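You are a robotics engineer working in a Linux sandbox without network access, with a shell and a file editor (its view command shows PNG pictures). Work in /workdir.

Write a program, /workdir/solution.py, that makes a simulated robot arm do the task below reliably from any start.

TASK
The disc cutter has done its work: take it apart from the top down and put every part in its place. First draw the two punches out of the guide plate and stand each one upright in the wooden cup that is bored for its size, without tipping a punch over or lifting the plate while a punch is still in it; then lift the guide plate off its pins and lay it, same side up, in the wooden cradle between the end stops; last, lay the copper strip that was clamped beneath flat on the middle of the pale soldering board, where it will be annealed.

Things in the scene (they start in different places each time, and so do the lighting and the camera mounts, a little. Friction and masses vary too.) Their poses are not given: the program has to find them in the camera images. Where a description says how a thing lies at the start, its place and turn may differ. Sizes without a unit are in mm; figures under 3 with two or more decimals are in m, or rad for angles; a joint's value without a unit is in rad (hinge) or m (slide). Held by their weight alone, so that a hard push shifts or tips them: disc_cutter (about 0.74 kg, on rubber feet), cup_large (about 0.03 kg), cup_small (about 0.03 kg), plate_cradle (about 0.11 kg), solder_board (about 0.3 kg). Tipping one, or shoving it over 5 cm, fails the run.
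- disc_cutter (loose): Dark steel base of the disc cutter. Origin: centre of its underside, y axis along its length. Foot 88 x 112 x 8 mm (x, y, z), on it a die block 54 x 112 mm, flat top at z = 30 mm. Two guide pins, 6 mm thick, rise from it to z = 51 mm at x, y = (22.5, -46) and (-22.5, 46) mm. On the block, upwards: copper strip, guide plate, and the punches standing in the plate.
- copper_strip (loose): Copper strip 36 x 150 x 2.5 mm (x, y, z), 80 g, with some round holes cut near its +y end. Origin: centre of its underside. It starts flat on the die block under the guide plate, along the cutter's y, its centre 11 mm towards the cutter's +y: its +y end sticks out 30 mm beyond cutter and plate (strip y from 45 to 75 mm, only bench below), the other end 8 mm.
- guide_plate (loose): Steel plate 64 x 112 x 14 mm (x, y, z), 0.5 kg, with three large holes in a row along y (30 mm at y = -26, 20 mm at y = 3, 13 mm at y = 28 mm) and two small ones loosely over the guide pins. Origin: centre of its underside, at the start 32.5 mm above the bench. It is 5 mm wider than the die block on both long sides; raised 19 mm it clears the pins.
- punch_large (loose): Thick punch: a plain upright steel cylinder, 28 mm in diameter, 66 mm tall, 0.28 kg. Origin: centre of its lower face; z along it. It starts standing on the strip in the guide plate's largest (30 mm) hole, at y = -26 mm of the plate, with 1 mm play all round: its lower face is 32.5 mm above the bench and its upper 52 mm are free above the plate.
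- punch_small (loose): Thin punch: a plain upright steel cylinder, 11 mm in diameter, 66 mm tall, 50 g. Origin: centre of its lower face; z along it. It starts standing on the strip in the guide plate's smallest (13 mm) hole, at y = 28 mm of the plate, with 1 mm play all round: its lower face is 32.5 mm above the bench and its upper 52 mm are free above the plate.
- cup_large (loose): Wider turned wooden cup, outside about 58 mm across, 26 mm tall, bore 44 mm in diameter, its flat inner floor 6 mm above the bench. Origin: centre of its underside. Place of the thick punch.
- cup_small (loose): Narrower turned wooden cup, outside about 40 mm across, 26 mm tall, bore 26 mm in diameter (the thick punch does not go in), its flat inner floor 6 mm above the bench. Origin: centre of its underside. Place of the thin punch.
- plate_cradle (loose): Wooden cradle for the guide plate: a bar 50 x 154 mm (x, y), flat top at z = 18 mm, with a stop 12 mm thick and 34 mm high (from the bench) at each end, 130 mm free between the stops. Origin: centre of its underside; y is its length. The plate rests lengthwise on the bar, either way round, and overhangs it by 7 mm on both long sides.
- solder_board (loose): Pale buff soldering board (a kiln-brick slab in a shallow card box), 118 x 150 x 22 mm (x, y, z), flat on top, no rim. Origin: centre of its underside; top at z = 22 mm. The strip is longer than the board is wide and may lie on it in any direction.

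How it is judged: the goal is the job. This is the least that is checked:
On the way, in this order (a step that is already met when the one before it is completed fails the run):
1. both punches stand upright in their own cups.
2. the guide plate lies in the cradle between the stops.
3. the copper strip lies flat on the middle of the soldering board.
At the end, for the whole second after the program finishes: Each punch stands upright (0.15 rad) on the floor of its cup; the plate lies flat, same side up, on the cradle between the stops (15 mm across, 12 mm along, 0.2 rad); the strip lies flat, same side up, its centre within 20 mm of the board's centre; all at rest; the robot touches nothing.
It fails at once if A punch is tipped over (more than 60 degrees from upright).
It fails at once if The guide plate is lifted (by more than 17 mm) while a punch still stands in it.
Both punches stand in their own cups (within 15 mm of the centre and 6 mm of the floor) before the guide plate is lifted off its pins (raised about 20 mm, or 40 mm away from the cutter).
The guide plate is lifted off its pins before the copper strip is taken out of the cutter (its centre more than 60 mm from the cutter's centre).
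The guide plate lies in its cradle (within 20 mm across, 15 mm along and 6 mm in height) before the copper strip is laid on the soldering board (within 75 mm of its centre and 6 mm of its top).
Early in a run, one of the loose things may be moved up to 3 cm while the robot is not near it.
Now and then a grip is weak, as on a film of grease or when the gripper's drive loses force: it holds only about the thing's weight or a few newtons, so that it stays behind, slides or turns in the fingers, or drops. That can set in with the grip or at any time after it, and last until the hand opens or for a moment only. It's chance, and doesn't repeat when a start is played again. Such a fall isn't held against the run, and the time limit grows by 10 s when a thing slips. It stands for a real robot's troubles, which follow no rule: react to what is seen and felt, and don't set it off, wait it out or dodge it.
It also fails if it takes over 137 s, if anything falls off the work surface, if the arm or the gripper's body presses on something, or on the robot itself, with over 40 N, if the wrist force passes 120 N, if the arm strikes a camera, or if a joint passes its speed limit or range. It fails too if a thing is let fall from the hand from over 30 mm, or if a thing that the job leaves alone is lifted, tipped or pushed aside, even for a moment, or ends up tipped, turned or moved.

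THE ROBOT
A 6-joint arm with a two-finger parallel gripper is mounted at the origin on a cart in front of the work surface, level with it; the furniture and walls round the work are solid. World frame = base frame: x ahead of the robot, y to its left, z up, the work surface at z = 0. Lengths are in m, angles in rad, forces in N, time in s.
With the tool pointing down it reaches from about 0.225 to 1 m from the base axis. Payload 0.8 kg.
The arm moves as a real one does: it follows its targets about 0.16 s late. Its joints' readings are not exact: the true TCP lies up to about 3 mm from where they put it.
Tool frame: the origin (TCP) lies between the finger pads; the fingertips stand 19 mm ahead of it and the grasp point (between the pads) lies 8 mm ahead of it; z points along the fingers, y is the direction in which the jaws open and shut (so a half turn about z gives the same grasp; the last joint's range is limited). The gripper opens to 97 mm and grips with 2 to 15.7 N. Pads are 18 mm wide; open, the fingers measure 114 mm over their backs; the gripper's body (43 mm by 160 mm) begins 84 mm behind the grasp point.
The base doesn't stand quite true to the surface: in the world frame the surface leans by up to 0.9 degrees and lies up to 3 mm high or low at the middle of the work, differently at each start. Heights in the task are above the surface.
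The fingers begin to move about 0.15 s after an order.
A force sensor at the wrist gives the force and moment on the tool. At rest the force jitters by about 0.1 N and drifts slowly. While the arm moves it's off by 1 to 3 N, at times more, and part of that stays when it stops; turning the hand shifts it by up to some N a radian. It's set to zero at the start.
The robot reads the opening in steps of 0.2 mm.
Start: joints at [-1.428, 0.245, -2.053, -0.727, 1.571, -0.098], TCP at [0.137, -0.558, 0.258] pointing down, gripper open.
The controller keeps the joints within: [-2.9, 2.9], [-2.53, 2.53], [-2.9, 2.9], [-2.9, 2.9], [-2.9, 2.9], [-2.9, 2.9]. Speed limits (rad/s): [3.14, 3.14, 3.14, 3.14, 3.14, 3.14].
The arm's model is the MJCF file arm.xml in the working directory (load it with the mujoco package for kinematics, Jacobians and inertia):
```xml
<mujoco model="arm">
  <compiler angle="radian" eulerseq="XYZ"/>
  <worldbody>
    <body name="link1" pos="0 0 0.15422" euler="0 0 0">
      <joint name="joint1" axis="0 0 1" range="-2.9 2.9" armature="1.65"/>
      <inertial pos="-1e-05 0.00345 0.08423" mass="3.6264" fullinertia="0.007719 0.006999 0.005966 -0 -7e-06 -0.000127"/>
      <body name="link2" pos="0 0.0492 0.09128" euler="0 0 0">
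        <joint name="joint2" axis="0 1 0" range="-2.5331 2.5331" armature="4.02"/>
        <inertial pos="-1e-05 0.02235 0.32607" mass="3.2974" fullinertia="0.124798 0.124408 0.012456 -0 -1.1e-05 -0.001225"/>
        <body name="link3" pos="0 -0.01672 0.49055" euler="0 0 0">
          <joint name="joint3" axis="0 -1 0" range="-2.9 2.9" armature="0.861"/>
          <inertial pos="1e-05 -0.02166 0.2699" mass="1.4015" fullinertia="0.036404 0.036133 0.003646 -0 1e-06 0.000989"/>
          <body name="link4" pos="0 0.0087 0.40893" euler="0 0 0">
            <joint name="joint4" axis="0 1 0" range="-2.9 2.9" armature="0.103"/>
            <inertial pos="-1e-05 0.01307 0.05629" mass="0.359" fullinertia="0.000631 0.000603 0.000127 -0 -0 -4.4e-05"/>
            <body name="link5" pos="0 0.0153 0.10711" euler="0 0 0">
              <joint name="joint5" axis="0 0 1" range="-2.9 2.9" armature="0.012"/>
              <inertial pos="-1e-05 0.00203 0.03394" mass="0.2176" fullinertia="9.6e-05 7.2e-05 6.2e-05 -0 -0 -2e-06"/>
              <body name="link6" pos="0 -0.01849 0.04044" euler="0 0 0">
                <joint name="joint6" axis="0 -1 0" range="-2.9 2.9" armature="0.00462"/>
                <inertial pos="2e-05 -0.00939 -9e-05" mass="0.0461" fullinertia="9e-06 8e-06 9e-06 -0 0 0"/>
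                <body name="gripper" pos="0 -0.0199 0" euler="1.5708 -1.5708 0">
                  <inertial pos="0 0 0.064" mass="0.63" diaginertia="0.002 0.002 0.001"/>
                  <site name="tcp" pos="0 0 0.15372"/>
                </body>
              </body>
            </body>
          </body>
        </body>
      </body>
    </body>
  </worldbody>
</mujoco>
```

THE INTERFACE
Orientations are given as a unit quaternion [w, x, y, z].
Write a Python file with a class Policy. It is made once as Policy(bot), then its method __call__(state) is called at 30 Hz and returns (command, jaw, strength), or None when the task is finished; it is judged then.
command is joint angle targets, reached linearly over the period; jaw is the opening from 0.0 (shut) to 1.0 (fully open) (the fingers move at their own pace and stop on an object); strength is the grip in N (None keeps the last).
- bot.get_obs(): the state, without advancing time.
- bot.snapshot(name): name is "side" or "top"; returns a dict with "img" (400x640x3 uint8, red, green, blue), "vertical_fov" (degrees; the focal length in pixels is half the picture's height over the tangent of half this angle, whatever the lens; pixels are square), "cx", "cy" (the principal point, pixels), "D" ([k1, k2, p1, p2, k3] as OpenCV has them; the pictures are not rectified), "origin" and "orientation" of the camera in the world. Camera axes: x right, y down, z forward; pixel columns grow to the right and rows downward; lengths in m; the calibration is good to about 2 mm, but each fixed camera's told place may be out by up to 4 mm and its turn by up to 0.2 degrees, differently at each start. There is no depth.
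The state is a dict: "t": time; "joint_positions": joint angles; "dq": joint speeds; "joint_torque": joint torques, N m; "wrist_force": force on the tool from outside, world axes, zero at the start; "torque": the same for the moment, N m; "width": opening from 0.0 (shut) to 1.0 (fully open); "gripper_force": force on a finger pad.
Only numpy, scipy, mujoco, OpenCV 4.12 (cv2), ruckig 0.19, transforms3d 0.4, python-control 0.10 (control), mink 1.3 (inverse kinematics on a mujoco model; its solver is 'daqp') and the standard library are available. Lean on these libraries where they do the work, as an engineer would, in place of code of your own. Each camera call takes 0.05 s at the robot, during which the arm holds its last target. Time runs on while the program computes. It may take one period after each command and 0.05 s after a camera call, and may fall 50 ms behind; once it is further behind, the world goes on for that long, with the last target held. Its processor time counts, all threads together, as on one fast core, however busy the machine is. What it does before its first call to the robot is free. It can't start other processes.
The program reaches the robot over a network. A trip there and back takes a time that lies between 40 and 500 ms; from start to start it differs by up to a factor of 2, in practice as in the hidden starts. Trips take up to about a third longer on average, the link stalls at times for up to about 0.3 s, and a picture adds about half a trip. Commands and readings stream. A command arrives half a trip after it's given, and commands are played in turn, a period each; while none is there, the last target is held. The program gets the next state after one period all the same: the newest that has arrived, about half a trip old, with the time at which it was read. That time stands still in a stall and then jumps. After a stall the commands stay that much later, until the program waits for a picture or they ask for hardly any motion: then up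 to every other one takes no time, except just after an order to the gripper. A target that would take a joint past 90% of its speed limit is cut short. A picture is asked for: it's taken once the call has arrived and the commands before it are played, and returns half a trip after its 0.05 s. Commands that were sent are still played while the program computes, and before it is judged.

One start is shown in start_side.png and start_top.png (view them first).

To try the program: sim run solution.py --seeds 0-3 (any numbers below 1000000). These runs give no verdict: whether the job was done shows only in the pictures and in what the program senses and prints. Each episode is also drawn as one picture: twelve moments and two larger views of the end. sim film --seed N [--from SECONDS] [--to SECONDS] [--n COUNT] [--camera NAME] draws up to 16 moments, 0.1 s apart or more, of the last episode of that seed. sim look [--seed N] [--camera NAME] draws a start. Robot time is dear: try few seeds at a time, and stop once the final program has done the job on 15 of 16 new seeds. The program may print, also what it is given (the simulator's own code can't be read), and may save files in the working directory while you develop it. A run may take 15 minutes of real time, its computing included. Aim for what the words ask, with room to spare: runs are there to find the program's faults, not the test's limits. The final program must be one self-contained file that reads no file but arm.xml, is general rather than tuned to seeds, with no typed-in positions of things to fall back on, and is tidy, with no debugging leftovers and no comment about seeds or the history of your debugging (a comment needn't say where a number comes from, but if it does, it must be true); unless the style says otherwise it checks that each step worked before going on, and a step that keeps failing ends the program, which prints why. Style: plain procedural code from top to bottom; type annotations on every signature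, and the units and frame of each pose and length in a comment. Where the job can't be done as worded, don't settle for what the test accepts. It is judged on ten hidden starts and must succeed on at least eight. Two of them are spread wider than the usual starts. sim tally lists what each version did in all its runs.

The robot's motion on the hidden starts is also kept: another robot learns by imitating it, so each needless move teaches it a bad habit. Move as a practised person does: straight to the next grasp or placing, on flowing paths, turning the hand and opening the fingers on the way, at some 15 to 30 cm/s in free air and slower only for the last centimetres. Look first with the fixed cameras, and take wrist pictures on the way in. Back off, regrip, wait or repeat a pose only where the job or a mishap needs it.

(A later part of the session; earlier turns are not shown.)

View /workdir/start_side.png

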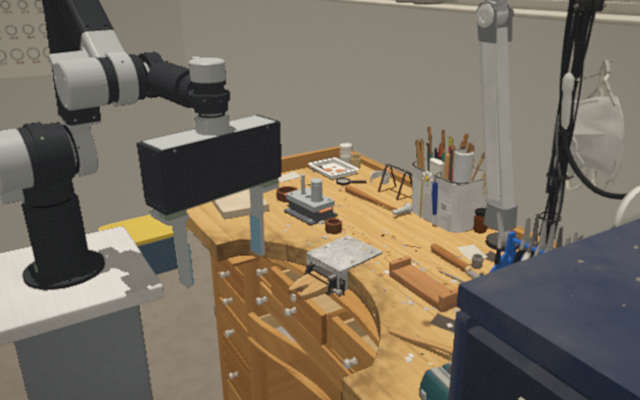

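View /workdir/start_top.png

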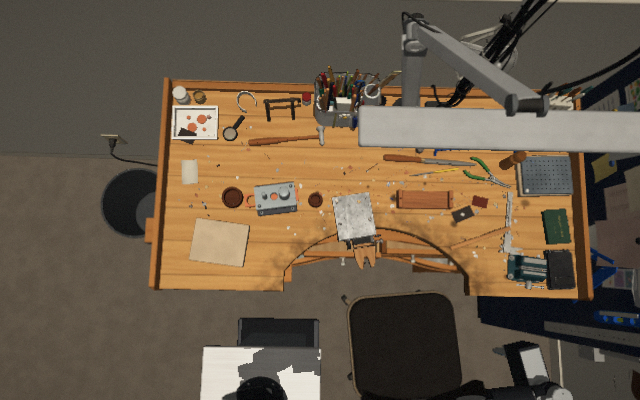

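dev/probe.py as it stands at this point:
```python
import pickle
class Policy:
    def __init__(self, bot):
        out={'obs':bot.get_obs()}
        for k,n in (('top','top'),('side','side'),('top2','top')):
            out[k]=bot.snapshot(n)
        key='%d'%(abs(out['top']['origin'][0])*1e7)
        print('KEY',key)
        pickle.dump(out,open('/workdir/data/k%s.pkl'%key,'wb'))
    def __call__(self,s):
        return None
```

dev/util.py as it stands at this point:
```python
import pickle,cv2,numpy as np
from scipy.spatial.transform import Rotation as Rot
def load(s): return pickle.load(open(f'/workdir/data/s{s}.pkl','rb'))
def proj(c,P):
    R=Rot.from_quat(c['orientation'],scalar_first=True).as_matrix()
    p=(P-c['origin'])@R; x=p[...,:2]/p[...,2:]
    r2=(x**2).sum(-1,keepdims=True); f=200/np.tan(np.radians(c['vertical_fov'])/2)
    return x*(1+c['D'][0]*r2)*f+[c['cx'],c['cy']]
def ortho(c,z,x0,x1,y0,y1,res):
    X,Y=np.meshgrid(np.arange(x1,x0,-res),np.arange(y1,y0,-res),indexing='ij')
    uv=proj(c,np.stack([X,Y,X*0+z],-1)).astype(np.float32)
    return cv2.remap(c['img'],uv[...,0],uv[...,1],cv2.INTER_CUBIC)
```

```bash
cd /workdir; cat > solution.py <<'E'
"""Take the disc cutter apart: punches into their cups, plate into the cradle, strip onto the board.

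Units are m, rad, N and s. A pose is [x, y, z, yaw] in the world (base) frame, with z counted from
the nominal bench top. A thing's pose is that of its origin as the top camera sees it. The hand's
pose is that of the point between its fingertips as the joints report it; the hand points down and
its jaws close along the y axis of the pose. The camera also finds the hand, which gives the offset
between the two. Heights are only known to some mm, so everything is set down by touch.
"""

from collections import deque
from collections.abc import Generator
from dataclasses import dataclass, field
from typing import Any

import cv2
import mink
import mujoco
import numpy as np
import ruckig
from scipy.ndimage import map_coordinates
from scipy.optimize import least_squares
from scipy.spatial.transform import Rotation

Array = np.ndarray
type Steps[T] = Generator[None, None, T]  # yields once per control period, then returns a T

cv2.setNumThreads(1)

# ---------------------------------------------------------------- the robot

PERIOD = 1 / 30  # s
TIP_AHEAD = 0.019  # m, from the TCP to the fingertips
HAND_TOP = 0.1727  # m, from the fingertips up to the white top of the gripper's body
FULL_OPENING = 0.097  # m
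FULL_GRIP = 15.7  # N
WRIST_LIMIT = 2.6  # rad, the most that is asked of the last joint
FREE_SPEED = 0.28  # m/s, across the bench
RISE_SPEED = 0.18  # m/s, up and down in free air
FIT_SPEED = 0.05  # m/s, through a hole or a cup's mouth
TOUCH_SPEED = 0.009  # m/s, where a touch is expected
ACCELERATION = 0.9  # m/s^2
JERK = 4.5  # m/s^3
TURN_LEVER = 0.17  # m of path that one rad of turn counts for
CORNER = 0.32  # s for which two legs overlap to round a corner
HEIGHT_DOUBT = 0.007  # m, how far a surface may be from its nominal height
HEADROOM = 0.022  # m, kept above whatever is passed over
CLUTTER = 0.04  # m, height allowed for the tools that lie on the bench
TRIES = 4  # per part

# ---------------------------------------------------------------- the things


def box(size_x: float, size_y: float, low: float, high: float, y: float = 0.0) -> Array:
    """Corners (m, thing's frame) of a box centred on (0, y)."""
    return np.array([[i * size_x / 2, y + j * size_y / 2, z]
                     for i in (-1, 1) for j in (-1, 1) for z in (low, high)])


def cylinder(diameter: float, low: float, high: float) -> Array:
    """Points (m, thing's frame) round both ends of a cylinder on the z axis."""
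    return np.array([[diameter / 2 * np.cos(a), diameter / 2 * np.sin(a), z]
                     for a in np.linspace(0, 2 * np.pi, 20, endpoint=False) for z in (low, high)])


@dataclass(frozen=True)
class Shape:
    """What the camera looks for."""
    colour: str  # key of View.colours
    solids: list[Array]  # convex pieces, m, thing's frame
    is_round: bool = False


@dataclass(frozen=True)
class Part:
    """How one of the four parts is handled."""
    home: str  # the thing it is put in or on
    start: tuple[float, float, float]  # m, its origin in the cutter's frame
    seat: float  # m, height of its underside when at home
    width: float  # m, between the pads
    height: float  # m
    radius: float  # m, of the circle round it seen from above
    tips: float  # m, fingertips above its underside when held
    gap: float  # m, between it and each open finger
    draw: float  # m, lift that frees it from the cutter
    weight: float  # N
    light_grip: float  # N, while it touches down


SHAPES = {
    "cutter": Shape("steel", [box(0.088, 0.112, 0, 0.008), box(0.064, 0.112, 0.008, 0.0465)]),
    "plate": Shape("bright", [box(0.064, 0.112, 0.012, 0.014)]),
    "strip": Shape("copper", [box(0.036, 0.150, 0, 0.0025)]),
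    "cup_large": Shape("dark_wood", [cylinder(0.058, 0, 0.026)], True),
    "cup_small": Shape("dark_wood", [cylinder(0.040, 0, 0.026)], True),
    "cradle": Shape("red", [box(0.05, 0.154, 0, 0.018), box(0.05, 0.012, 0, 0.034, 0.071),
                            box(0.05, 0.012, 0, 0.034, -0.071)]),
    "board": Shape("buff", [box(0.118, 0.150, 0.020, 0.022)]),
    "hand": Shape("bright", [box(0.0405, 0.147, HAND_TOP - 0.0001, HAND_TOP)]),
}
PARTS = {
    "punch_large": Part("cup_large", (0, -0.026, 0.0325), 0.006, 0.028, 0.066, 0.014,
                        0.036, 0.012, 0.014, 2.8, 7.0),
    "punch_small": Part("cup_small", (0, 0.028, 0.0325), 0.006, 0.011, 0.066, 0.006,
                        0.036, 0.013, 0.014, 0.5, 3.0),
    "plate": Part("cradle", (0, 0, 0.0325), 0.018, 0.064, 0.014, 0.065,
                  -0.006, 0.013, 0.019, 4.9, 12.0),
    "strip": Part("board", (0, 0.011, 0.030), 0.022, 0.036, 0.0025, 0.077,
                  0.0, 0.005, 0.005, 0.8, 4.0),
}
HOMES = [part.home for part in PARTS.values()]
PUNCHES = ["punch_large", "punch_small"]
BORES = {"cup_large": 0.044, "cup_small": 0.026}  # m
CUP_RIM = 0.026  # m above the bench
PIN_TOP = 0.051  # m above the bench
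CELL = 0.004  # m, grid on which things are searched
BENCH = np.array([[0.24, -0.70], [0.80, 0.38]])  # m, world x and y: corners of the searched area


class Failure(Exception):
    """The job can't go on; the message says why."""


def to_world(pose: Array, points: Array) -> Array:
    """Points (m) given in the frame of a pose, in the world frame."""
    c, s = np.cos(pose[3]), np.sin(pose[3])
    return np.asarray(points) @ np.array([[c, s, 0], [-s, c, 0], [0, 0, 1]]) + pose[:3]


def to_local(pose: Array, point: Array) -> Array:
    """A world point (m) in the frame of a pose."""
    return to_world(np.array([0, 0, 0, -pose[3]]), point[:3] - pose[:3])


def at_height(pose: Array, z: float) -> Array:
    """The same pose at height z (m)."""
    return np.array([pose[0], pose[1], z, pose[3]])


def half_turns(angle: float) -> float:
    """An angle (rad) brought into -pi/2..pi/2 by half turns."""
    return (angle + np.pi / 2) % np.pi - np.pi / 2


# ---------------------------------------------------------------- seeing


@dataclass
class View:
    """A picture from the top camera, sorted by colour."""
    origin: Array  # m, world frame
    axes: Array  # columns are the camera's axes in the world frame
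    matrix: Array  # pinhole matrix, pixels
    distortion: Array
    colours: dict[str, Array] = field(default_factory=dict)  # 0..1 per pixel
    hidden: Array | None = None  # 1 where the arm is in the way


def project(view: View, points: Array) -> Array:
    """Pixels (column, row) of world points (m)."""
    local = (points - view.origin) @ view.axes
    flat = local[..., :2] / local[..., 2:]
    r2 = (flat ** 2).sum(-1, keepdims=True)
    k1, k2, _, _, k3 = view.distortion
    return flat * (1 + r2 * (k1 + r2 * (k2 + r2 * k3))) * view.matrix[0, 0] + view.matrix[:2, 2]


def sample(image: Array, pixels: Array) -> Array:
    """Values of a one-channel image at pixels (column, row)."""
    return map_coordinates(image, [pixels[..., 1], pixels[..., 0]], order=1, mode="nearest")


def ground_grid(area: Array, z: float) -> Array:
    """World points (m) at height z that cover the area between two corners (x, y)."""
    xs, ys = (np.arange(low, high, CELL) for low, high in area.T)
    return np.stack(np.meshgrid(xs, ys, [z], indexing="ij"), -1)[:, :, 0]


def ramp(values: Array, zero: float, one: float) -> Array:
    """0 at `zero`, 1 at `one`, straight between them."""
    return np.clip((values - zero) / (one - zero), 0, 1)


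def make_view(shot: dict[str, Any], arm: list[tuple[Array, float]]) -> View:
    """Sort a picture by colour ratios against the bench's wood, which shadows hardly change.

    `arm` lists the arm's convex pieces as world points (m) and the radius (m) round them.
    """
    focal = shot["img"].shape[0] / 2 / np.tan(np.radians(shot["vertical_fov"]) / 2)
    view = View(np.array(shot["origin"]),
                Rotation.from_quat(shot["orientation"], scalar_first=True).as_matrix(),
                np.array([[focal, 0, shot["cx"]], [0, focal, shot["cy"]], [0, 0, 1]]),
                np.array(shot["D"]))
    logs = np.log(shot["img"].astype(np.float32) + 4)
    spots = project(view, ground_grid(BENCH, 0)[::3, ::3]).astype(np.float32)
    bench = cv2.remap(logs, spots, None, cv2.INTER_NEAREST).reshape(-1, 3)
    lit_wood = (bench[:, 0] - bench[:, 2] > 0.3) & (bench[:, 0] > np.median(bench[:, 0]) - 0.2)
    r, g, b = cv2.split(logs - np.median(bench[lit_wood], axis=0))
    red, blue = r - g, b - r
    view.colours = {
        "red": ramp(red, 0.04, 0.16),
        "copper": ramp(red, 0.03, 0.11),
        "dark_wood": ramp(red, 0.03, 0.15) * ramp(g, -0.2, -0.6),
        "buff": ramp(blue, 0.12, 0.38) * ramp(g, -0.5, -0.1),
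        "steel": ramp(blue, 0.15, 0.45),
        "bright": ramp(blue, 0.15, 0.6) * ramp(g, -0.6, 0.0),
    }
    view.hidden = arm_cover(view, arm)
    return view


def arm_cover(view: View, arm: list[tuple[Array, float]]) -> Array:
    """The pixels that the arm hides."""
    cover = np.zeros(view.colours["red"].shape, np.uint8)
    ring = cylinder(2, 0, 0)[::2]
    for points, radius in arm:
        pixels = project(view, (points[:, None] + radius * ring).reshape(-1, 3))
        cv2.fillConvexPoly(cover, cv2.convexHull(pixels.round().astype(np.int32)), 1)
    return cover.astype(np.float32)


def outline(view: View, shape: Shape, pose: Array) -> tuple[Array, Array]:
    """Points (m, thing's frame) along a shape's silhouette, and their outward normals (image)."""
    corners = [project(view, to_world(pose, solid)).astype(np.float32) for solid in shape.solids]
    hulls = [cv2.convexHull(pixels) for pixels in corners]
    points, normals = [], []
    for solid, pixels in zip(shape.solids, corners):
        order = cv2.convexHull(pixels, returnPoints=False)[:, 0]
        for a, b in zip(order, np.roll(order, -1)):
            edge = pixels[b] - pixels[a]
            length = float(np.hypot(*edge))
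            count = round(length / 1.5)
            for share in (np.arange(count) + 0.5) / max(count, 1):
                normal = np.array([edge[1], -edge[0]]) / length
                beyond = (pixels[a] + share * edge + 0.7 * normal).tolist()
                if all(cv2.pointPolygonTest(hull, beyond, False) < 0 for hull in hulls):
                    points.append(solid[a] + share * (solid[b] - solid[a]))
                    normals.append(normal)
    return np.array(points), np.array(normals)


def in_sight(view: View, name: str, pose: Array) -> float:
    """The share of a thing's outline that the arm leaves in sight."""
    points, _ = outline(view, SHAPES[name], pose)
    return float(1 - sample(view.hidden, project(view, to_world(pose, points))).mean())


def fit_outline(view: View, name: str, guess: Array) -> tuple[Array, float]:
    """Pull a pose onto the colour edges; also gives the share of the outline in sight that fits."""
    shape = SHAPES[name]
    points, normals = outline(view, shape, guess)
    if name == "hand":
        seen = np.abs(points[:, 1]) > 0.03  # the wrist covers the middle
    else:
        seen = sample(view.hidden, project(view, to_world(guess, points))) < 0.5
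    if seen.sum() < 8:
        return guess, 0.0
    points, normals = points[seen], normals[seen]

    def posed(step: Array) -> Array:
        return guess + [step[0], step[1], 0, 0 if shape.is_round else step[2]]

    def misfit(step: Array, image: Array, across: Array, wanted: Array) -> Array:
        pixels = project(view, to_world(posed(step), points))[:, None]
        values = sample(image, pixels + normals[:, None] * (across + step[3])[:, None])
        return np.r_[(values - wanted).ravel(), step * [10, 10, 0.5, 0.5]]

    step = np.zeros(4)  # shift in x and y (m), turn (rad), swelling of the outline (pixels)
    for blur in (1.5, 0.6):  # pixels
        image = cv2.GaussianBlur(view.colours[shape.colour], (0, 0), blur)
        across = np.array([-1.5, -0.5, 0.5, 1.5]) * max(1, blur)
        wanted = 0.5 - 0.5 * np.tanh(across / (1.25 * np.hypot(blur, 0.5)))
        result = least_squares(misfit, step + 1e-4, x_scale=[0.003, 0.003, 0.05, 1], loss="cauchy",
                               f_scale=0.2, max_nfev=12, ftol=1e-3, args=(image, across, wanted))
        step = result.x
    return posed(step), float(np.mean(np.abs(result.fun[:-4].reshape(-1, 4)).max(1) < 0.35))


def candidates(view: View, name: str, z: float, area: Array, yaws: Array) -> list[tuple[float, Array]]:
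    """Rough poses at height z (m) where the colour fills the shape but not its surroundings."""
    shape = SHAPES[name]
    corners = np.vstack(shape.solids)
    half = int(np.hypot(*corners[:, :2].T).max() / CELL) + 5
    grid = ground_grid(area + [[-half * CELL], [half * CELL]], z + corners[:, 2].mean())
    colour = view.colours[shape.colour] - 0.5
    if name != "hand":
        colour = colour * (1 - view.hidden)
    flat = cv2.remap(colour, project(view, grid).astype(np.float32), None, cv2.INTER_LINEAR)
    scores = []
    for yaw in yaws:
        inside = np.zeros((2 * half + 1, 2 * half + 1), np.uint8)
        cells = to_world(np.array([0, 0, 0, yaw]), corners)[:, 1::-1] / CELL + half
        cv2.fillConvexPoly(inside, cv2.convexHull((cells * 16).round().astype(np.int32)), 1, shift=4)
        around = cv2.dilate(inside, cv2.getStructuringElement(cv2.MORPH_ELLIPSE, (7, 7))) - inside
        kernel = (inside / inside.sum() - around / around.sum()).astype(np.float32)
        scores.append(cv2.matchTemplate(flat, kernel, cv2.TM_CCORR))
    best, turn = np.max(scores, 0), np.argmax(scores, 0)
    peaks = np.argwhere((best == cv2.dilate(best, np.ones((9, 9)))) & (best > 0.7 * best.max()))
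    found = [(float(best[i, j]), np.array([*grid[i + half, j + half, :2], z, yaws[turn[i, j]]]))
             for i, j in peaks]
    return sorted(found, key=lambda entry: -entry[0])[:4]


def find(view: View, name: str, z: float, near: Array | None = None, reach: float = 0.04,
         avoid: Array | None = None) -> tuple[Array | None, float]:
    """The best pose for a thing at height z (m), and how well its outline fits (0..1).

    It is sought on the whole bench or within `reach` (m) of the pose `near`, but not at `avoid`.
    """
    if near is None:
        area, yaws = BENCH, np.radians(np.arange(-90, 90, 9))
    else:
        area, yaws = near[:2] + np.array([[-reach], [reach]]), near[3] + np.arange(-2, 3) * 0.13
    best, best_fit, best_rank = None, 0.0, 0.0
    for score, guess in candidates(view, name, z, area, np.zeros(1) if SHAPES[name].is_round else yaws):
        if avoid is None or np.hypot(*(guess - avoid)[:2]) > 0.04:
            pose, fit = fit_outline(view, name, guess)
            if fit * score > best_rank:
                best, best_fit, best_rank = pose, fit, fit * score
    return best, best_fit


def cutter_from_plate(view: View, plate: Array) -> Array:
    """The cutter's pose; its +y end is where the strip sticks out and the empty hole lies."""
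    hole = cylinder(0.018, 0.007, 0.007)[::2] + [0, 0.003, 0]
    tongue = np.array([[x, y, 0] for x in (-0.015, 0.015) for y in np.linspace(0.07, 0.083, 5)])
    evidence = []
    for turn in (0, np.pi):
        pose = plate + [0, 0, 0, turn]
        evidence.append(sample(view.colours["copper"], project(view, to_world(pose, tongue))).mean()
                        - sample(view.colours["steel"], project(view, to_world(pose, hole))).mean())
    return at_height(plate, 0) + [0, 0, 0, np.pi * np.argmax(evidence)]


def rod_contrast(view: View, foot: Array, axis: Array, part: Part, start: float) -> float:
    """How much more steel shows on a punch than beside it, from `start` (m) above its foot up.

    `foot` is a world point (m) and `axis` the unit vector along the punch.
    """
    ends = project(view, foot + np.outer([start, part.height], axis))
    radius = part.width / 2 * view.matrix[0, 0] / np.linalg.norm(foot - view.origin)  # pixels
    corner = ends.min(0).astype(int) - 12
    rows, columns = np.mgrid[:56, :56]
    pixels = np.stack([columns, rows], -1) + corner
    line = ends[1] - ends[0]
    share = np.clip((pixels - ends[0]) @ line / max(line @ line, 1e-6), 0, 1)
    outside = np.linalg.norm(pixels - ends[0] - share[..., None] * line, axis=-1) - radius
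    steel = view.colours["steel"][corner[1]:corner[1] + 56, corner[0]:corner[0] + 56]
    return float(steel[outside < -0.3].mean() - steel[(outside > 0.8) & (outside < 3)].mean())


def punch_in_cup(view: View, name: str, cup: Array) -> tuple[str, Array]:
    """Whether a punch is "standing" or "leaning" in its cup or "absent", and the pose of its foot.

    A leaning punch leans along the y axis of that pose.
    """
    part = PARTS[name]
    play = (BORES[part.home] - part.width) / 2
    lean = 0.55  # rad, at which either punch rests against its cup's rim
    options = []
    for turn in np.linspace(0, 2 * np.pi, 20, endpoint=False):
        side = np.array([-np.sin(turn), np.cos(turn), 0])
        foot = at_height(cup, part.seat)[:3]
        for share in (0.2, 0.7):
            options.append(("standing", foot - share * play * side, np.array([0, 0, 1]), turn))
        options.append(("leaning", foot - play * side, np.sin(lean) * side + [0, 0, np.cos(lean)], turn))
    scores = [rod_contrast(view, foot, axis, part, 0.02) for _, foot, axis, _ in options]
    state, foot, _, turn = options[int(np.argmax(scores))]
    return state if max(scores) > 0.3 else "absent", np.array([*foot, turn])


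# ---------------------------------------------------------------- moving


@dataclass
class Rig:
    """The robot, what it is being told, and what is known about the bench."""
    bot: Any
    arm: mink.Configuration  # joint targets
    probe: mink.Configuration  # for any other kinematics
    state: dict[str, Any] = field(default_factory=dict)
    pose: Array | None = None  # the hand's target pose
    opening: float = FULL_OPENING  # m
    grip: float = FULL_GRIP  # N
    offset: Array | None = None  # add to a camera pose to get a hand pose
    poses: dict[str, Array] = field(default_factory=dict)  # camera poses of the things
    stowed: list[str] = field(default_factory=list)  # parts that are at home
    loose: set[str] = field(default_factory=set)  # parts that have left the cutter
    view: View | None = None  # the latest picture


@dataclass(frozen=True)
class Leg:
    """A straight piece of a path."""
    goal: Array  # hand pose
    speed: float  # m/s
    overlap: float = CORNER  # s by which it starts before the leg before it ends
    opening: float | None = None  # m, ordered as it starts
    grip: float | None = None  # N, ordered as it starts
    feel: float | None = None  # N, a rise in upward force that ends the path from here on


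def hand_pose(rig: Rig, joints: Array) -> Array:
    """The hand's pose for joint angles (rad)."""
    rig.probe.update(joints)
    frame = rig.probe.get_transform_frame_to_world("tcp", "site")
    axes = frame.rotation().as_matrix()
    yaw = np.arctan2(axes[1, 0], axes[0, 0])
    yaw += 2 * np.pi * round((joints[0] - joints[5] - yaw) / (2 * np.pi))
    return np.array([*(frame.translation() + TIP_AHEAD * axes[:, 2]), yaw])


def solve(arm: mink.Configuration, pose: Array, rounds: int) -> Array:
    """Move a configuration to a hand pose and give its joint angles (rad)."""
    axes = Rotation.from_euler("xz", [np.pi, pose[3]]).as_matrix()
    task = mink.FrameTask("tcp", "site", position_cost=1.0, orientation_cost=0.3)
    task.set_target(mink.SE3.from_rotation_and_translation(mink.SO3.from_matrix(axes),
                                                           pose[:3] - TIP_AHEAD * axes[:, 2]))
    for _ in range(rounds):
        arm.integrate_inplace(mink.solve_ik(arm, [task], 1.0, "daqp", damping=1e-6, limits=[]), 1.0)
    return arm.q.copy()


def arm_pieces(rig: Rig, joints: Array) -> list[tuple[Array, float]]:
    """The arm as convex pieces: world points (m) and the radius (m) round them."""
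    hand = hand_pose(rig, joints)
    shoulder, elbow, wrist, knuckle, cap = rig.probe.data.xpos[2:7].copy()
    across = rig.probe.data.xmat[3].reshape(3, 3)[:, 1]
    return [(to_world(hand, box(0.043, 0.16, 0.095, HAND_TOP)), 0.009),
            (to_world(hand, box(0.018, rig.state["width"] * FULL_OPENING + 0.017, 0, 0.095)), 0.007),
            (np.array([wrist + 0.015 * across, knuckle, cap]), 0.032),
            (np.array([wrist - 0.045 * across, wrist + 0.015 * across]), 0.036),
            (np.array([wrist - 0.02 * across, elbow - 0.02 * across]), 0.034),
            (np.array([elbow - 0.03 * across, elbow + 0.06 * across, shoulder + 0.03 * across]), 0.06)]


def hand_yaw(rig: Rig, place: Array, yaw: float) -> float:
    """Of a yaw (rad) and its half turns, the one at a place (m) that turns the last joint least."""
    bearing = np.arctan2(place[1], place[0])
    last = rig.arm.q[5] + half_turns(bearing - yaw - rig.arm.q[5])
    return bearing - (last if abs(last) < WRIST_LIMIT else last - np.pi * np.sign(last))


def progress(change: Array, speed: float) -> ruckig.Trajectory:
    """A jerk-limited run from 0 to 1 for a change of pose at a top speed (m/s)."""
    length = max(np.linalg.norm(change[:3]), abs(change[3]) * TURN_LEVER, 1e-5)
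    wish = ruckig.InputParameter(1)
    wish.target_position = [1.0]
    wish.max_velocity = [speed / length]
    wish.max_acceleration = [ACCELERATION / length]
    wish.max_jerk = [JERK / length]
    run = ruckig.Trajectory(1)
    ruckig.Ruckig(1).calculate(wish, run)
    return run


def opening_now(rig: Rig) -> float:
    """The measured opening (m)."""
    return rig.state["width"] * FULL_OPENING


def height_now(rig: Rig) -> float:
    """The measured height (m) of the fingertips."""
    return hand_pose(rig, rig.state["joint_positions"])[2]


def travel(rig: Rig, legs: list[Leg], held: Part | None = None) -> Steps[str]:
    """Run overlapping legs as one flowing path, until "arrived", "touched" or the part is "lost"."""
    origin, corner, end, plan = rig.pose, rig.pose, 0.0, []
    for leg in legs:
        run = progress(leg.goal - corner, leg.speed)
        begin = max(end - leg.overlap, plan[-1][0] if plan else 0.0)
        plan.append((begin, run, leg.goal - corner, leg))
        corner, end = leg.goal, max(end, begin + run.duration)
    if legs[-1].speed <= TOUCH_SPEED:
        end += 0.5  # the news of a last-moment touch takes this long
    forces = deque([rig.state["wrist_force"][2]], maxlen=24)
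    clock, pace, feel, lost = 0.0, 1.0, None, False
    while clock < end and pace > 0:
        clock += pace * PERIOD
        rig.pose = origin.copy()
        for begin, run, change, leg in plan:
            if clock > begin:
                rig.pose += change * run.at_time(min(clock - begin, run.duration))[0][0]
                rig.opening = rig.opening if leg.opening is None else leg.opening
                rig.grip = leg.grip or rig.grip
                feel = leg.feel or feel
        yield
        forces.append(rig.state["wrist_force"][2])
        lost = lost or (held is not None and opening_now(rig) < held.width - 0.004)
        if lost:
            pace -= 0.125
        elif feel and min(forces[-1], forces[-2]) - np.median(forces) > feel:
            return "touched"
    return "lost" if lost else "arrived"


def wait(seconds: float) -> Steps[None]:
    """Hold the targets."""
    for _ in range(round(seconds / PERIOD)):
        yield


def wait_for_fingers(rig: Rig, since: float) -> Steps[None]:
    """Wait until the fingers, ordered at time `since` (s), are at their opening or on something."""
    while rig.state["t"] < since + 2.0:
        if abs(opening_now(rig) - rig.opening) < 0.004:
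            return
        if opening_now(rig) > rig.opening and rig.state["gripper_force"] > 0.7 * rig.grip:
            return
        yield


def skyline(rig: Rig, start: Array, end: Array, radius: float, skip: str = "") -> float:
    """The height (m) of the tallest thing within `radius` (m) of the line between two poses."""
    tall = [(rig.poses["cutter"], 0.072, PIN_TOP)]
    tall += [(rig.poses[name], part.radius, rig.poses[name][2] + part.height)
             for name, part in PARTS.items() if name != skip]
    line = (end - start)[:2]
    top = CLUTTER
    for pose, size, height in tall:
        share = np.clip((pose - start)[:2] @ line / max(line @ line, 1e-9), 0, 1)
        if np.linalg.norm((pose - start)[:2] - share * line) < radius + size + 0.012:
            top = max(top, height)
    return top


def way_over(rig: Rig, goal: Array, z: float, opening: float | None = None) -> list[Leg]:
    """Legs that rise to height z (m) and cross to above a hand pose, setting the opening (m)."""
    rise = [Leg(at_height(rig.pose, z), RISE_SPEED)] if rig.pose[2] < z - 0.002 else []
    return rise + [Leg(at_height(goal, z), FREE_SPEED, opening=opening)]


# ---------------------------------------------------------------- keeping track


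def snap(rig: Rig) -> None:
    """Take a picture with the top camera."""
    shot = rig.bot.snapshot("top")
    rig.state = rig.bot.get_obs()
    rig.view = make_view(shot, arm_pieces(rig, rig.state["joint_positions"]))


def place_cutter(rig: Rig, cutter: Array) -> None:
    """Note the cutter's pose and that of the parts that are still in it."""
    rig.poses["cutter"] = cutter
    for name, part in PARTS.items():
        if name not in rig.loose:
            rig.poses[name] = np.array([*to_world(cutter, part.start), cutter[3]])


def survey(rig: Rig) -> None:
    """Find everything on the bench."""
    for _ in range(TRIES):
        snap(rig)
        found = {"plate": find(rig.view, "plate", PARTS["plate"].start[2])}
        for name in HOMES:
            avoid = found["cup_large"][0] if name == "cup_small" else None
            found[name] = find(rig.view, name, 0.0, avoid=avoid)
        missing = [name for name, (_, fit) in found.items() if fit < 0.4]
        if not missing:
            rig.poses = {name: pose for name, (pose, _) in found.items()}
            place_cutter(rig, cutter_from_plate(rig.view, rig.poses["plate"]))
            return
    raise Failure(f"not found on the bench: {', '.join(missing)}")


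def follow(rig: Rig, name: str, pose: Array) -> Array | None:
    """A thing's pose in the latest picture, given its last one; None if it can't be made out."""
    view = rig.view
    if in_sight(view, name, pose) > 0.3:
        fresh, fit = fit_outline(view, name, pose)
        if fit > 0.7 and np.hypot(*(fresh - pose)[:2]) < 0.003:
            return fresh if in_sight(view, name, fresh) > 0.9 else pose
    fresh, fit = find(view, name, pose[2], near=pose)
    return fresh if fit > 0.65 and in_sight(view, name, fresh) > 0.4 else None


def follow_cutter(rig: Rig) -> bool:
    """Bring the cutter's pose up to date while its plate is on; False if it can't be made out."""
    plate = follow(rig, "plate", rig.poses["plate"])
    if plate is None:
        whole = follow(rig, "cutter", rig.poses["cutter"])
        if whole is None:
            return False
        if np.hypot(*(whole - rig.poses["cutter"])[:2]) < 0.003:
            return True
        plate = whole
    place_cutter(rig, at_height(plate, 0))
    return True


def look(rig: Rig) -> None:
    """Take a picture and follow the things that are in sight and still needed."""
    snap(rig)
    for name, part in PARTS.items():
        if name not in rig.stowed and (pose := follow(rig, part.home, rig.poses[part.home])) is not None:
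            rig.poses[part.home] = pose


def measure_offset(rig: Rig) -> bool:
    """Compare the hand in the latest picture with what the joints report."""
    told = hand_pose(rig, rig.state["joint_positions"])
    seen, fit = find(rig.view, "hand", told[2], near=told, reach=0.016)
    if fit < 0.5 or abs(seen[3] - told[3]) > 0.04:
        return False
    rig.offset = (told - seen) * [1, 1, 0, 0]
    return True


def seen_at_home(rig: Rig, name: str) -> bool | None:
    """Whether the latest picture shows a part in its place; None if the arm hides the place."""
    part = PARTS[name]
    home = at_height(rig.poses[part.home], part.seat)
    if name in PUNCHES:
        column = to_world(home, cylinder(part.width + 0.016, 0, part.height))
        if sample(rig.view.hidden, project(rig.view, column)).max() > 0.5:
            return None
        return punch_in_cup(rig.view, name, home)[0] == "standing"
    if in_sight(rig.view, name, home) < 0.85:
        return None
    pose, fit = find(rig.view, name, part.seat, near=home, reach=0.016)
    return bool(fit > 0.4 and np.abs(to_local(home, pose)[:2]).max() < 0.01
                and abs(half_turns(pose[3] - home[3])) < 0.14)


def stand_back(rig: Rig, spot: Array, hanging: float = 0.0, size: float = 0.09) -> Steps[None]:
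    """Swing aside until the camera sees `size` (m) round a spot (m, world), then look.

    `hanging` (m) is how far a held part reaches below the fingertips.
    """
    patch = project(rig.view, to_world(at_height(spot, 0), cylinder(2 * size, 0.02, 0.02)))
    inward = -np.sign(rig.pose[1] + 0.12)
    for swing in np.outer(np.arange(0.2, 0.9, 0.1), [inward, -inward]).ravel():
        goal = np.array([*to_world(np.array([0, 0, 0, swing]), rig.pose[:3]), rig.pose[3] + swing])
        goal[:2] *= min(1.0, 0.58 / np.hypot(*goal[:2]))
        goal[2] = skyline(rig, rig.pose, goal, 0.08) + HEADROOM + hanging
        rig.probe.update(rig.arm.q)
        cover = arm_cover(rig.view, arm_pieces(rig, solve(rig.probe, goal, 6)))
        if sample(cover, patch).max() < 0.5:
            break
    yield from travel(rig, way_over(rig, goal, goal[2]))
    yield from wait(0.2)
    look(rig)


def support_height(rig: Rig, pose: Array, name: str) -> float:
    """The height (m) of what a part rests on at a pose."""
    for thing, half_size, top in (("cutter", (0.035, 0.06), PARTS[name].start[2]),
                                  ("cradle", (0.03, 0.075), PARTS["plate"].seat),
                                  ("board", (0.06, 0.075), PARTS["strip"].seat)):
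        if np.all(np.abs(to_local(rig.poses[thing], pose)[:2]) < half_size):
            return top
    return 0.0


def find_again(rig: Rig, name: str) -> None:
    """Find a part in the latest picture after a mishap."""
    part = PARTS[name]
    if "plate" not in rig.loose:
        follow_cutter(rig)
    start = np.array([*to_world(rig.poses["cutter"], part.start), rig.poses["cutter"][3]])
    if name in PUNCHES:
        state, foot = punch_in_cup(rig.view, name, rig.poses[part.home])
        hole = to_world(start, cylinder(part.width / 3, 0.008, 0.008))
        if state != "absent":
            rig.poses[name] = foot
        elif sample(rig.view.colours["steel"], project(rig.view, hole)).mean() > 0.7:
            rig.poses[name] = start
            rig.loose.discard(name)
        else:
            raise Failure(f"{name} is neither in the plate nor in its cup")
        return
    pose, fit = find(rig.view, name, 0.015)
    if fit < 0.35:
        raise Failure(f"the {name} is out of the hand and can't be found")
    rig.poses[name], _ = fit_outline(rig.view, name, at_height(pose, support_height(rig, pose, name)))


# ---------------------------------------------------------------- the job


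def grasp_pose(rig: Rig, name: str) -> Array:
    """The hand pose that holds a part: punches along the pose's y axis, the others across it."""
    pose = rig.poses[name] + (0 if rig.offset is None else rig.offset)
    yaw = hand_yaw(rig, pose, pose[3] + (0 if name in PUNCHES else np.pi / 2))
    return np.array([pose[0], pose[1], max(pose[2] + PARTS[name].tips, 0.0), yaw])


def first_approach(rig: Rig) -> Steps[list[str]]:
    """Go to above the first punch, check the cutter and the camera there, and give the order of work."""
    def hover(name: str) -> Array:
        return at_height(grasp_pose(rig, name), rig.poses[name][2] + PARTS[name].height + HEADROOM)

    def cup_hidden(name: str) -> float:
        rig.probe.update(rig.arm.q)
        cover = arm_cover(rig.view, arm_pieces(rig, solve(rig.probe, grasp_pose(rig, name), 8)))
        rim = to_world(rig.poses[PARTS[name].home], cylinder(0.08, CUP_RIM, CUP_RIM))
        return round(float(sample(cover, project(rig.view, rim)).mean()), 1)

    order = sorted(PUNCHES, key=cup_hidden) + ["plate", "strip"]
    part = PARTS[order[0]]
    yield from travel(rig, [Leg(hover(order[0]), FREE_SPEED, opening=part.width + 2 * part.gap)])
    yield from wait(0.17)
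    snap(rig)
    for _ in range(TRIES):
        calibrated = rig.offset is not None or measure_offset(rig)
        if follow_cutter(rig) and calibrated:
            return order
        yield from stand_back(rig, rig.poses["cutter"], size=0.11)
    raise Failure("the camera can't make out both the hand and the cutter")


def pick(rig: Rig, name: str) -> Steps[bool]:
    """Go to a part and close on it, taking a picture while the fingers move."""
    part = PARTS[name]
    goal = grasp_pose(rig, name)
    astray = name in rig.loose
    opening = min(part.width + 2 * (0.034 if astray and name in PUNCHES else part.gap), FULL_OPENING)
    by_touch = name == "strip" or goal[2] < HEIGHT_DOUBT
    z = skyline(rig, rig.pose, goal, 0.06) + HEADROOM
    legs = way_over(rig, goal, z, opening)
    if astray:
        legs += [Leg(at_height(goal, rig.poses[name][2] + part.height + HEADROOM), RISE_SPEED)]
    speed = 2 * TOUCH_SPEED if astray else RISE_SPEED
    if by_touch:
        legs += [Leg(goal + [0, 0, HEIGHT_DOUBT + 0.001, 0], speed, feel=5.0),
                 Leg(goal - [0, 0, HEIGHT_DOUBT + 0.003, 0], 0.8 * TOUCH_SPEED, 0.1, feel=2.5)]
    else:
        legs += [Leg(goal, speed, feel=5.0)]
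    touched = (yield from travel(rig, legs)) == "touched"
    if by_touch and not touched:
        return False

    ordered = rig.state["t"]
    floor = at_height(rig.pose, height_now(rig) if touched else rig.pose[2])
    rig.opening, rig.grip = 0.0, part.light_grip if touched else FULL_GRIP
    yield from travel(rig, [Leg(floor, FIT_SPEED)])
    look(rig)
    if touched:
        # Fingertips that press on the support stick; they slide shut as the hand eases off it.
        while opening_now(rig) > part.width + 0.001 and rig.pose[2] < floor[2] + 0.01:
            rig.pose = rig.pose + [0, 0, 1.3 * TOUCH_SPEED * PERIOD, 0]
            yield
        rig.grip = FULL_GRIP
    else:
        yield from wait_for_fingers(rig, ordered)
    return abs(opening_now(rig) - part.width) < 0.004


def let_go(rig: Rig, part: Part, z: float) -> Steps[None]:
    """Open the fingers with the fingertips at height z (m), taking a picture while they move."""
    ordered = rig.state["t"]
    rig.opening = min(part.width + 2 * max(part.gap, 0.008), FULL_OPENING)
    yield from travel(rig, [Leg(at_height(rig.pose, z), FIT_SPEED)])
    look(rig)
    yield from wait_for_fingers(rig, ordered)


def put(rig: Rig, name: str) -> Steps[bool]:
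    """Draw a held part clear, carry it home, set it down by touch and let go."""
    part = PARTS[name]
    tips = max(part.tips, -rig.poses[name][2])  # m, fingertips above the part's underside
    legs = [Leg(rig.pose + [0, 0, part.draw, 0], FIT_SPEED)]
    rig.loose.add(name)
    for _ in range(TRIES):
        home = rig.poses[part.home].copy()
        goal = at_height(home + rig.offset, part.seat + tips)
        goal[3] = rig.pose[3] if name in PUNCHES else hand_yaw(rig, goal, home[3] + np.pi / 2)
        z = skyline(rig, rig.pose, goal, max(part.radius, 0.025), name) + HEADROOM + max(tips, 0)
        feel = max(part.weight + 1.5, 2.5)
        legs += [Leg(at_height(rig.pose, z), RISE_SPEED, 0.2), Leg(at_height(goal, z), FREE_SPEED),
                 Leg(goal + [0, 0, 0.022, 0], RISE_SPEED, feel=feel + 2),
                 Leg(goal + [0, 0, HEIGHT_DOUBT, 0], FIT_SPEED, 0.25),
                 Leg(goal - [0, 0, HEIGHT_DOUBT + 0.002, 0], TOUCH_SPEED, 0.1, grip=part.light_grip, feel=feel)]
        if (yield from travel(rig, legs, part)) == "lost":
            return False
        landed = height_now(rig)
        if landed < goal[2] + HEIGHT_DOUBT + 0.004:
            rig.poses[name] = at_height(home, part.seat)
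            rig.stowed.append(name)
            yield from let_go(rig, part, landed)
            return True

        # It touched too soon: either its home has been moved, or it has slid down in the fingers.
        print(f"{name} touched {1000 * (landed - goal[2]):.0f} mm early")
        rig.grip = FULL_GRIP
        yield from stand_back(rig, home, hanging=landed - part.seat)
        if np.hypot(*(rig.poses[part.home] - home)[:2]) < 0.004:
            tips = landed - part.seat
        legs = []
    raise Failure(f"{name} keeps landing on something above its place")


def recover(rig: Rig, name: str, spot: Array) -> Steps[None]:
    """Open the hand, clear the view of a spot (m, world) and see where a part has got to."""
    part = PARTS[name]
    rig.opening = min(part.width + 2 * part.gap, FULL_OPENING)
    yield from wait_for_fingers(rig, rig.state["t"])
    yield from stand_back(rig, spot, size=0.12)
    if seen_at_home(rig, name):
        rig.poses[name] = at_height(rig.poses[part.home], part.seat)
        rig.stowed.append(name)
    else:
        find_again(rig, name)


def misplaced(rig: Rig) -> str | None:
    """A part that was put away but that the latest picture doesn't show in its place."""
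    return next((name for name in rig.stowed if seen_at_home(rig, name) is False), None)


def job(rig: Rig) -> Steps[None]:
    """Put the parts away in turn; each is checked by touch and then in the pictures that follow."""
    survey(rig)
    order = yield from first_approach(rig)
    mishaps = dict.fromkeys(order, 0)
    while True:
        name = next((name for name in order if name not in rig.stowed), None)
        if name is None:
            yield from stand_back(rig, rig.poses["board"], size=0.06)
            held, wrong = False, misplaced(rig)
            if wrong is None:
                return
        else:
            held = yield from pick(rig, name)
            wrong = misplaced(rig)

        if wrong is not None:
            if held:
                yield from let_go(rig, PARTS[name], rig.pose[2])
            rig.stowed.remove(wrong)
            name, trouble, spot = wrong, "is not in its place", rig.poses[wrong]
        elif not held:
            trouble, spot = "was missed", rig.poses[name]
        elif not (yield from put(rig, name)):
            trouble, spot = "slipped from the fingers", hand_pose(rig, rig.state["joint_positions"])
        else:
            if "plate" not in rig.loose:
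                follow_cutter(rig)
            continue

        print(f"{name} {trouble}")
        mishaps[name] += 1
        if mishaps[name] > TRIES:
            raise Failure(f"{name} {trouble}, after {TRIES} more tries")
        yield from recover(rig, name, spot)


class Policy:
    """Runs the job one control period at a time."""

    def __init__(self, bot: Any) -> None:
        model = mujoco.MjModel.from_xml_path("arm.xml")
        self.rig = Rig(bot, mink.Configuration(model), mink.Configuration(model))
        self.steps = job(self.rig)

    def __call__(self, state: dict[str, Any]) -> tuple[Array, float, float] | None:
        rig = self.rig
        rig.state = state
        if rig.pose is None:
            rig.arm.update(state["joint_positions"])
            rig.pose = hand_pose(rig, state["joint_positions"])
        try:
            next(self.steps)
        except StopIteration:
            print("done: every part is in its place")
            return None
        except Failure as failure:
            print(f"stopped: {failure}")
            return None
        return solve(rig.arm, rig.pose, 2), rig.opening / FULL_OPENING, rig.grip
E
cat > dev/tail.py <<'E'


import pickle as _pk, time as _tm, traceback as _tb
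_P=Policy; _snap=snap
class _Bot:
    def __init__(s,b): s.b=b; s.pics=[]
    def get_obs(s): return s.b.get_obs()
    def snapshot(s,n):
        p=s.b.snapshot(n); s.pics.append(dict(cam=n,shot=p,obs=s.b.get_obs(),poses={k:v.copy() for k,v in s.rig.poses.items()},stowed=list(s.rig.stowed))); return p
_travel=travel
def travel(rig,legs,held=None):
    r=yield from _travel(rig,legs,held)
    if r!='arrived': print('  t=%.1f %s z=%.1f (goal %.1f) w=%.1f'%(rig.state['t'],r,height_now(rig)*1e3,legs[-1].goal[2]*1e3,opening_now(rig)*1e3))
    return r
class Policy(_P):
    def __init__(s,bot):
        s.b=_Bot(bot); super().__init__(s.b); s.b.rig=s.rig; s.log=[]; s.prev={}
    def __call__(s,st):
        try: o=super().__call__(st)
        except Exception: print(_tb.format_exc()); o=None
        r=s.rig
        for k in HOMES+['cutter']:
            if k in r.poses:
                if k in s.prev and np.hypot(*(s.prev[k]-r.poses[k])[:2])>.002: print('  t=%.1f %s moved'%(st['t'],k),((r.poses[k]-s.prev[k])*1e3).round(1))
                s.prev[k]=r.poses[k].copy()
        s.log.append((st,r.pose.copy(),r.opening/.097,hand_pose(r,st['joint_positions'])))
        if o is None:
            key='%d'%(s.b.pics[0]['shot']['origin'][0]*1e7); print('KEY',key,'offset',None if r.offset is None else (r.offset[:2]*1e3).round(1))
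            _pk.dump(dict(log=s.log,pics=s.b.pics,poses=r.poses,offset=r.offset),open('/workdir/data/k%s.pkl'%key,'wb'))
        return o
E
cat > dev/run.sh <<'E'
#!/bin/bash
cd /workdir; cat solution.py dev/tail.py > dev/logged.py; sim run dev/logged.py --seeds $1 | tee dev/out.txt
python - <<'P'
import re,os
t=open('dev/out.txt').read()
for blk in re.split(r'(?m)^(?=seed \d+:)',t):
    m=re.match(r'seed (\d+):.*?KEY (\d+)',blk,re.S)
    if m: os.rename(f'data/k{m[2]}.pkl',f'data/r{m[1]}.pkl')
P
E
chmod +x dev/run.sh
cat > dev/off.py <<'E'
import sys,os,pickle,time; sys.path.insert(0,'/workdir'); os.chdir('/workdir')
from solution import *
np.set_printoptions(precision=4,suppress=True,linewidth=200)
class FB:
    def snapshot(s,n): return s.shot
    def get_obs(s): return s.obs
def mk(shot,obs):
    b=FB(); b.shot=shot;b.obs=obs; r=Policy(b).rig; r.state=obs; r.arm.update(obs['joint_positions']); r.pose=hand_pose(r,obs['joint_positions']); return r
def feed(r,shot,obs): r.bot.shot=shot; r.bot.obs=obs; snap(r)
E
cd dev; OMP_NUM_THREADS=1 python - <<'E'
from off import *
for s in range(16):
    d=pickle.load(open(f'data/s{s}.pkl','rb')); r=mk(d['top'],d['obs']); t=time.process_time(); survey(r)
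    print(s,'%.2f'%(time.process_time()-t),*[r.poses[k][[0,1,3]].round(3) for k in ['cutter']+HOMES])
D=pickle.load(open('data/e3189772.pkl','rb'))['pics']; r=mk(D['start']['top'],D['start']['obs']); survey(r); T=[]
for k,p in D.items():
    if k=='start': continue
    feed(r,p['top'],p['obs']); t=time.process_time(); look(r); t1=time.process_time()-t
    print(k,'%.2f'%t1,measure_offset(r),r.offset[:2]*1e3,follow(r,'plate',r.poses['plate']),follow(r,'cutter',r.poses['cutter']),r.poses['cup_small'][:2],[seen_at_home(r,n) for n in PARTS])
    im=p['top']['img'].copy(); cv2.drawContours(im,cv2.findContours(r.view.hidden.astype(np.uint8),0,1)[0],-1,(255,0,0)); T.append(im[70:,100:580])
cv2.imwrite('dev/T.png',np.vstack([np.hstack(T[i*4:i*4+4]) for i in range(3)])[...,::-1])
E
```

View /workdir/dev/T.png

```text
0 0.19 [ 0.62  -0.085 -0.387] [0.623 0.157 0.   ] [ 0.633 -0.242  0.   ] [ 0.579 -0.414  0.101] [0.456 0.118 0.13 ]
1 0.19 [0.608 0.016 0.356] [ 0.628 -0.168  0.   ] [0.643 0.243 0.   ] [0.431 0.14  0.326] [ 0.524 -0.405  0.167]
2 0.20 [ 0.582 -0.017 -0.329] [0.632 0.188 0.   ] [ 0.676 -0.195  0.   ] [ 0.472  0.089 -0.28 ] [ 0.526 -0.394  0.209]
3 0.19 [ 0.578 -0.06   0.067] [ 0.647 -0.257  0.   ] [0.636 0.227 0.   ] [0.514 0.166 0.146] [ 0.523 -0.396  0.258]
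4 0.20 [ 0.597 -0.007 -0.337] [ 0.668 -0.243  0.   ] [0.613 0.149 0.   ] [ 0.444  0.172 -0.199] [ 0.52  -0.386  0.046]
5 0.22 [ 0.625 -0.023 -0.174] [ 0.628 -0.284  0.   ] [0.637 0.169 0.   ] [ 0.522 -0.389 -0.356] [ 0.489  0.147 -0.044]
6 0.18 [ 0.507 -0.029 -0.097] [ 0.65  -0.149  0.   ] [0.661 0.088 0.   ] [ 0.443  0.168 -0.041] [ 0.508 -0.392  0.235]
7 0.20 [ 0.584 -0.016 -0.207] [ 0.63  -0.155  0.   ] [0.664 0.183 0.   ] [0.429 0.093 0.267] [ 0.522 -0.411  0.148]
8 0.16 [0.607 0.061 0.229] [0.624 0.209 0.   ] [ 0.614 -0.181  0.   ] [ 0.429  0.101 -0.034] [ 0.518 -0.407 -0.104]
9 0.15 [ 0.53  -0.04   0.221] [ 0.642 -0.178  0.   ] [0.632 0.103 0.   ] [ 0.528 -0.406 -0.301] [0.449 0.161 0.175]
10 0.17 [ 0.564 -0.069 -0.285] [0.593 0.125 0.   ] [ 0.651 -0.246  0.   ] [ 0.514 -0.398  0.126] [0.446 0.173 0.055]
11 0.16 [ 0.537 -0.086 -0.374] [ 0.644 -0.22   0.   ] [0.541 0.104 0.   ] [ 0.553 -0.431 -0.261] [0.411 0.06  0.239]
12 0.21 [ 0.611  0.016 -0.256] [0.661 0.22  0.   ] [ 0.625 -0.213  0.   ] [ 0.57  -0.381 -0.195] [ 0.499  0.128 -0.182]
13 0.20 [ 0.579 -0.008 -0.188] [0.539 0.202 0.   ] [ 0.657 -0.274  0.   ] [ 0.392  0.178 -0.271] [ 0.503 -0.399  0.031]
14 0.18 [ 0.623 -0.141  0.293] [0.608 0.074 0.   ] [ 0.635 -0.262  0.   ] [ 0.405  0.123 -0.328] [ 0.506 -0.385  0.16 ]
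15 0.17 [ 0.556  0.032 -0.363] [0.648 0.178 0.   ] [ 0.648 -0.205  0.   ] [0.418 0.073 0.204] [ 0.516 -0.396 -0.154]
hover_large 0.07 True [-2.3078  1.6305] None [ 0.6198 -0.0851  0.     -0.3869] [ 0.6419 -0.2303] [False, None, False, False]
at_large 0.05 True [-2.4463  1.6664] None None [ 0.6419 -0.2303] [False, None, False, False]
grip_large 0.06 True [-2.697   1.7874] None [ 0.6198 -0.0851  0.     -0.3869] [ 0.6419 -0.2303] [False, None, False, False]
over_large 0.06 True [-4.8971  2.2102] [ 0.6185 -0.0851  0.0325 -0.3888] [ 0.619  -0.0852  0.     -0.3902] [ 0.6419 -0.229 ] [None, False, False, None]
put_large 0.07 True [-4.0226  1.9852] [ 0.6185 -0.0852  0.0325 -0.3885] [ 0.6191 -0.0852  0.     -0.3899] [ 0.6417 -0.2289] [None, False, False, None]
hover_small 0.05 True [-2.7266  1.5982] None [ 0.6198 -0.0851  0.     -0.3869] [ 0.6418 -0.229 ] [True, False, False, False]
at_small 0.05 True [-2.7179  1.745 ] None [ 0.6198 -0.0851  0.     -0.3869] [ 0.642  -0.2292] [True, False, False, False]
grip_small 0.05 True [-2.9542  1.8342] None [ 0.6198 -0.0851  0.     -0.3869] [ 0.6418 -0.2291] [True, False, False, False]
over_small 0.05 True [-2.749   1.6254] [ 0.6185 -0.0851  0.0325 -0.3892] [ 0.619  -0.0852  0.     -0.3914] [ 0.6418 -0.2291] [True, None, False, False]
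put_small 0.04 True [-1.9811  1.8832] [ 0.6185 -0.0851  0.0325 -0.3892] [ 0.6191 -0.0852  0.     -0.3891] [ 0.6418 -0.2291] [True, None, False, False]
at_plate 0.06 False [-1.9811  1.8832] None [ 0.6198 -0.0851  0.     -0.3869] [ 0.6439 -0.227 ] [True, False, False, None]
put_plate 0.05 True [-0.2434  1.2553] None [ 0.62   -0.0864  0.     -0.3907] [ 0.6439 -0.2271] [True, False, None, False]
at_strip 0.07 True [-3.0662  1.7409] None [ 0.6205 -0.0852  0.     -0.3879] [ 0.6439 -0.227 ] [True, False, True, None]
end 0.09 True [-4.1829  0.6273] None [ 0.6199 -0.0866  0.     -0.3916] [ 0.6438 -0.2271] [True, False, True, None]
```

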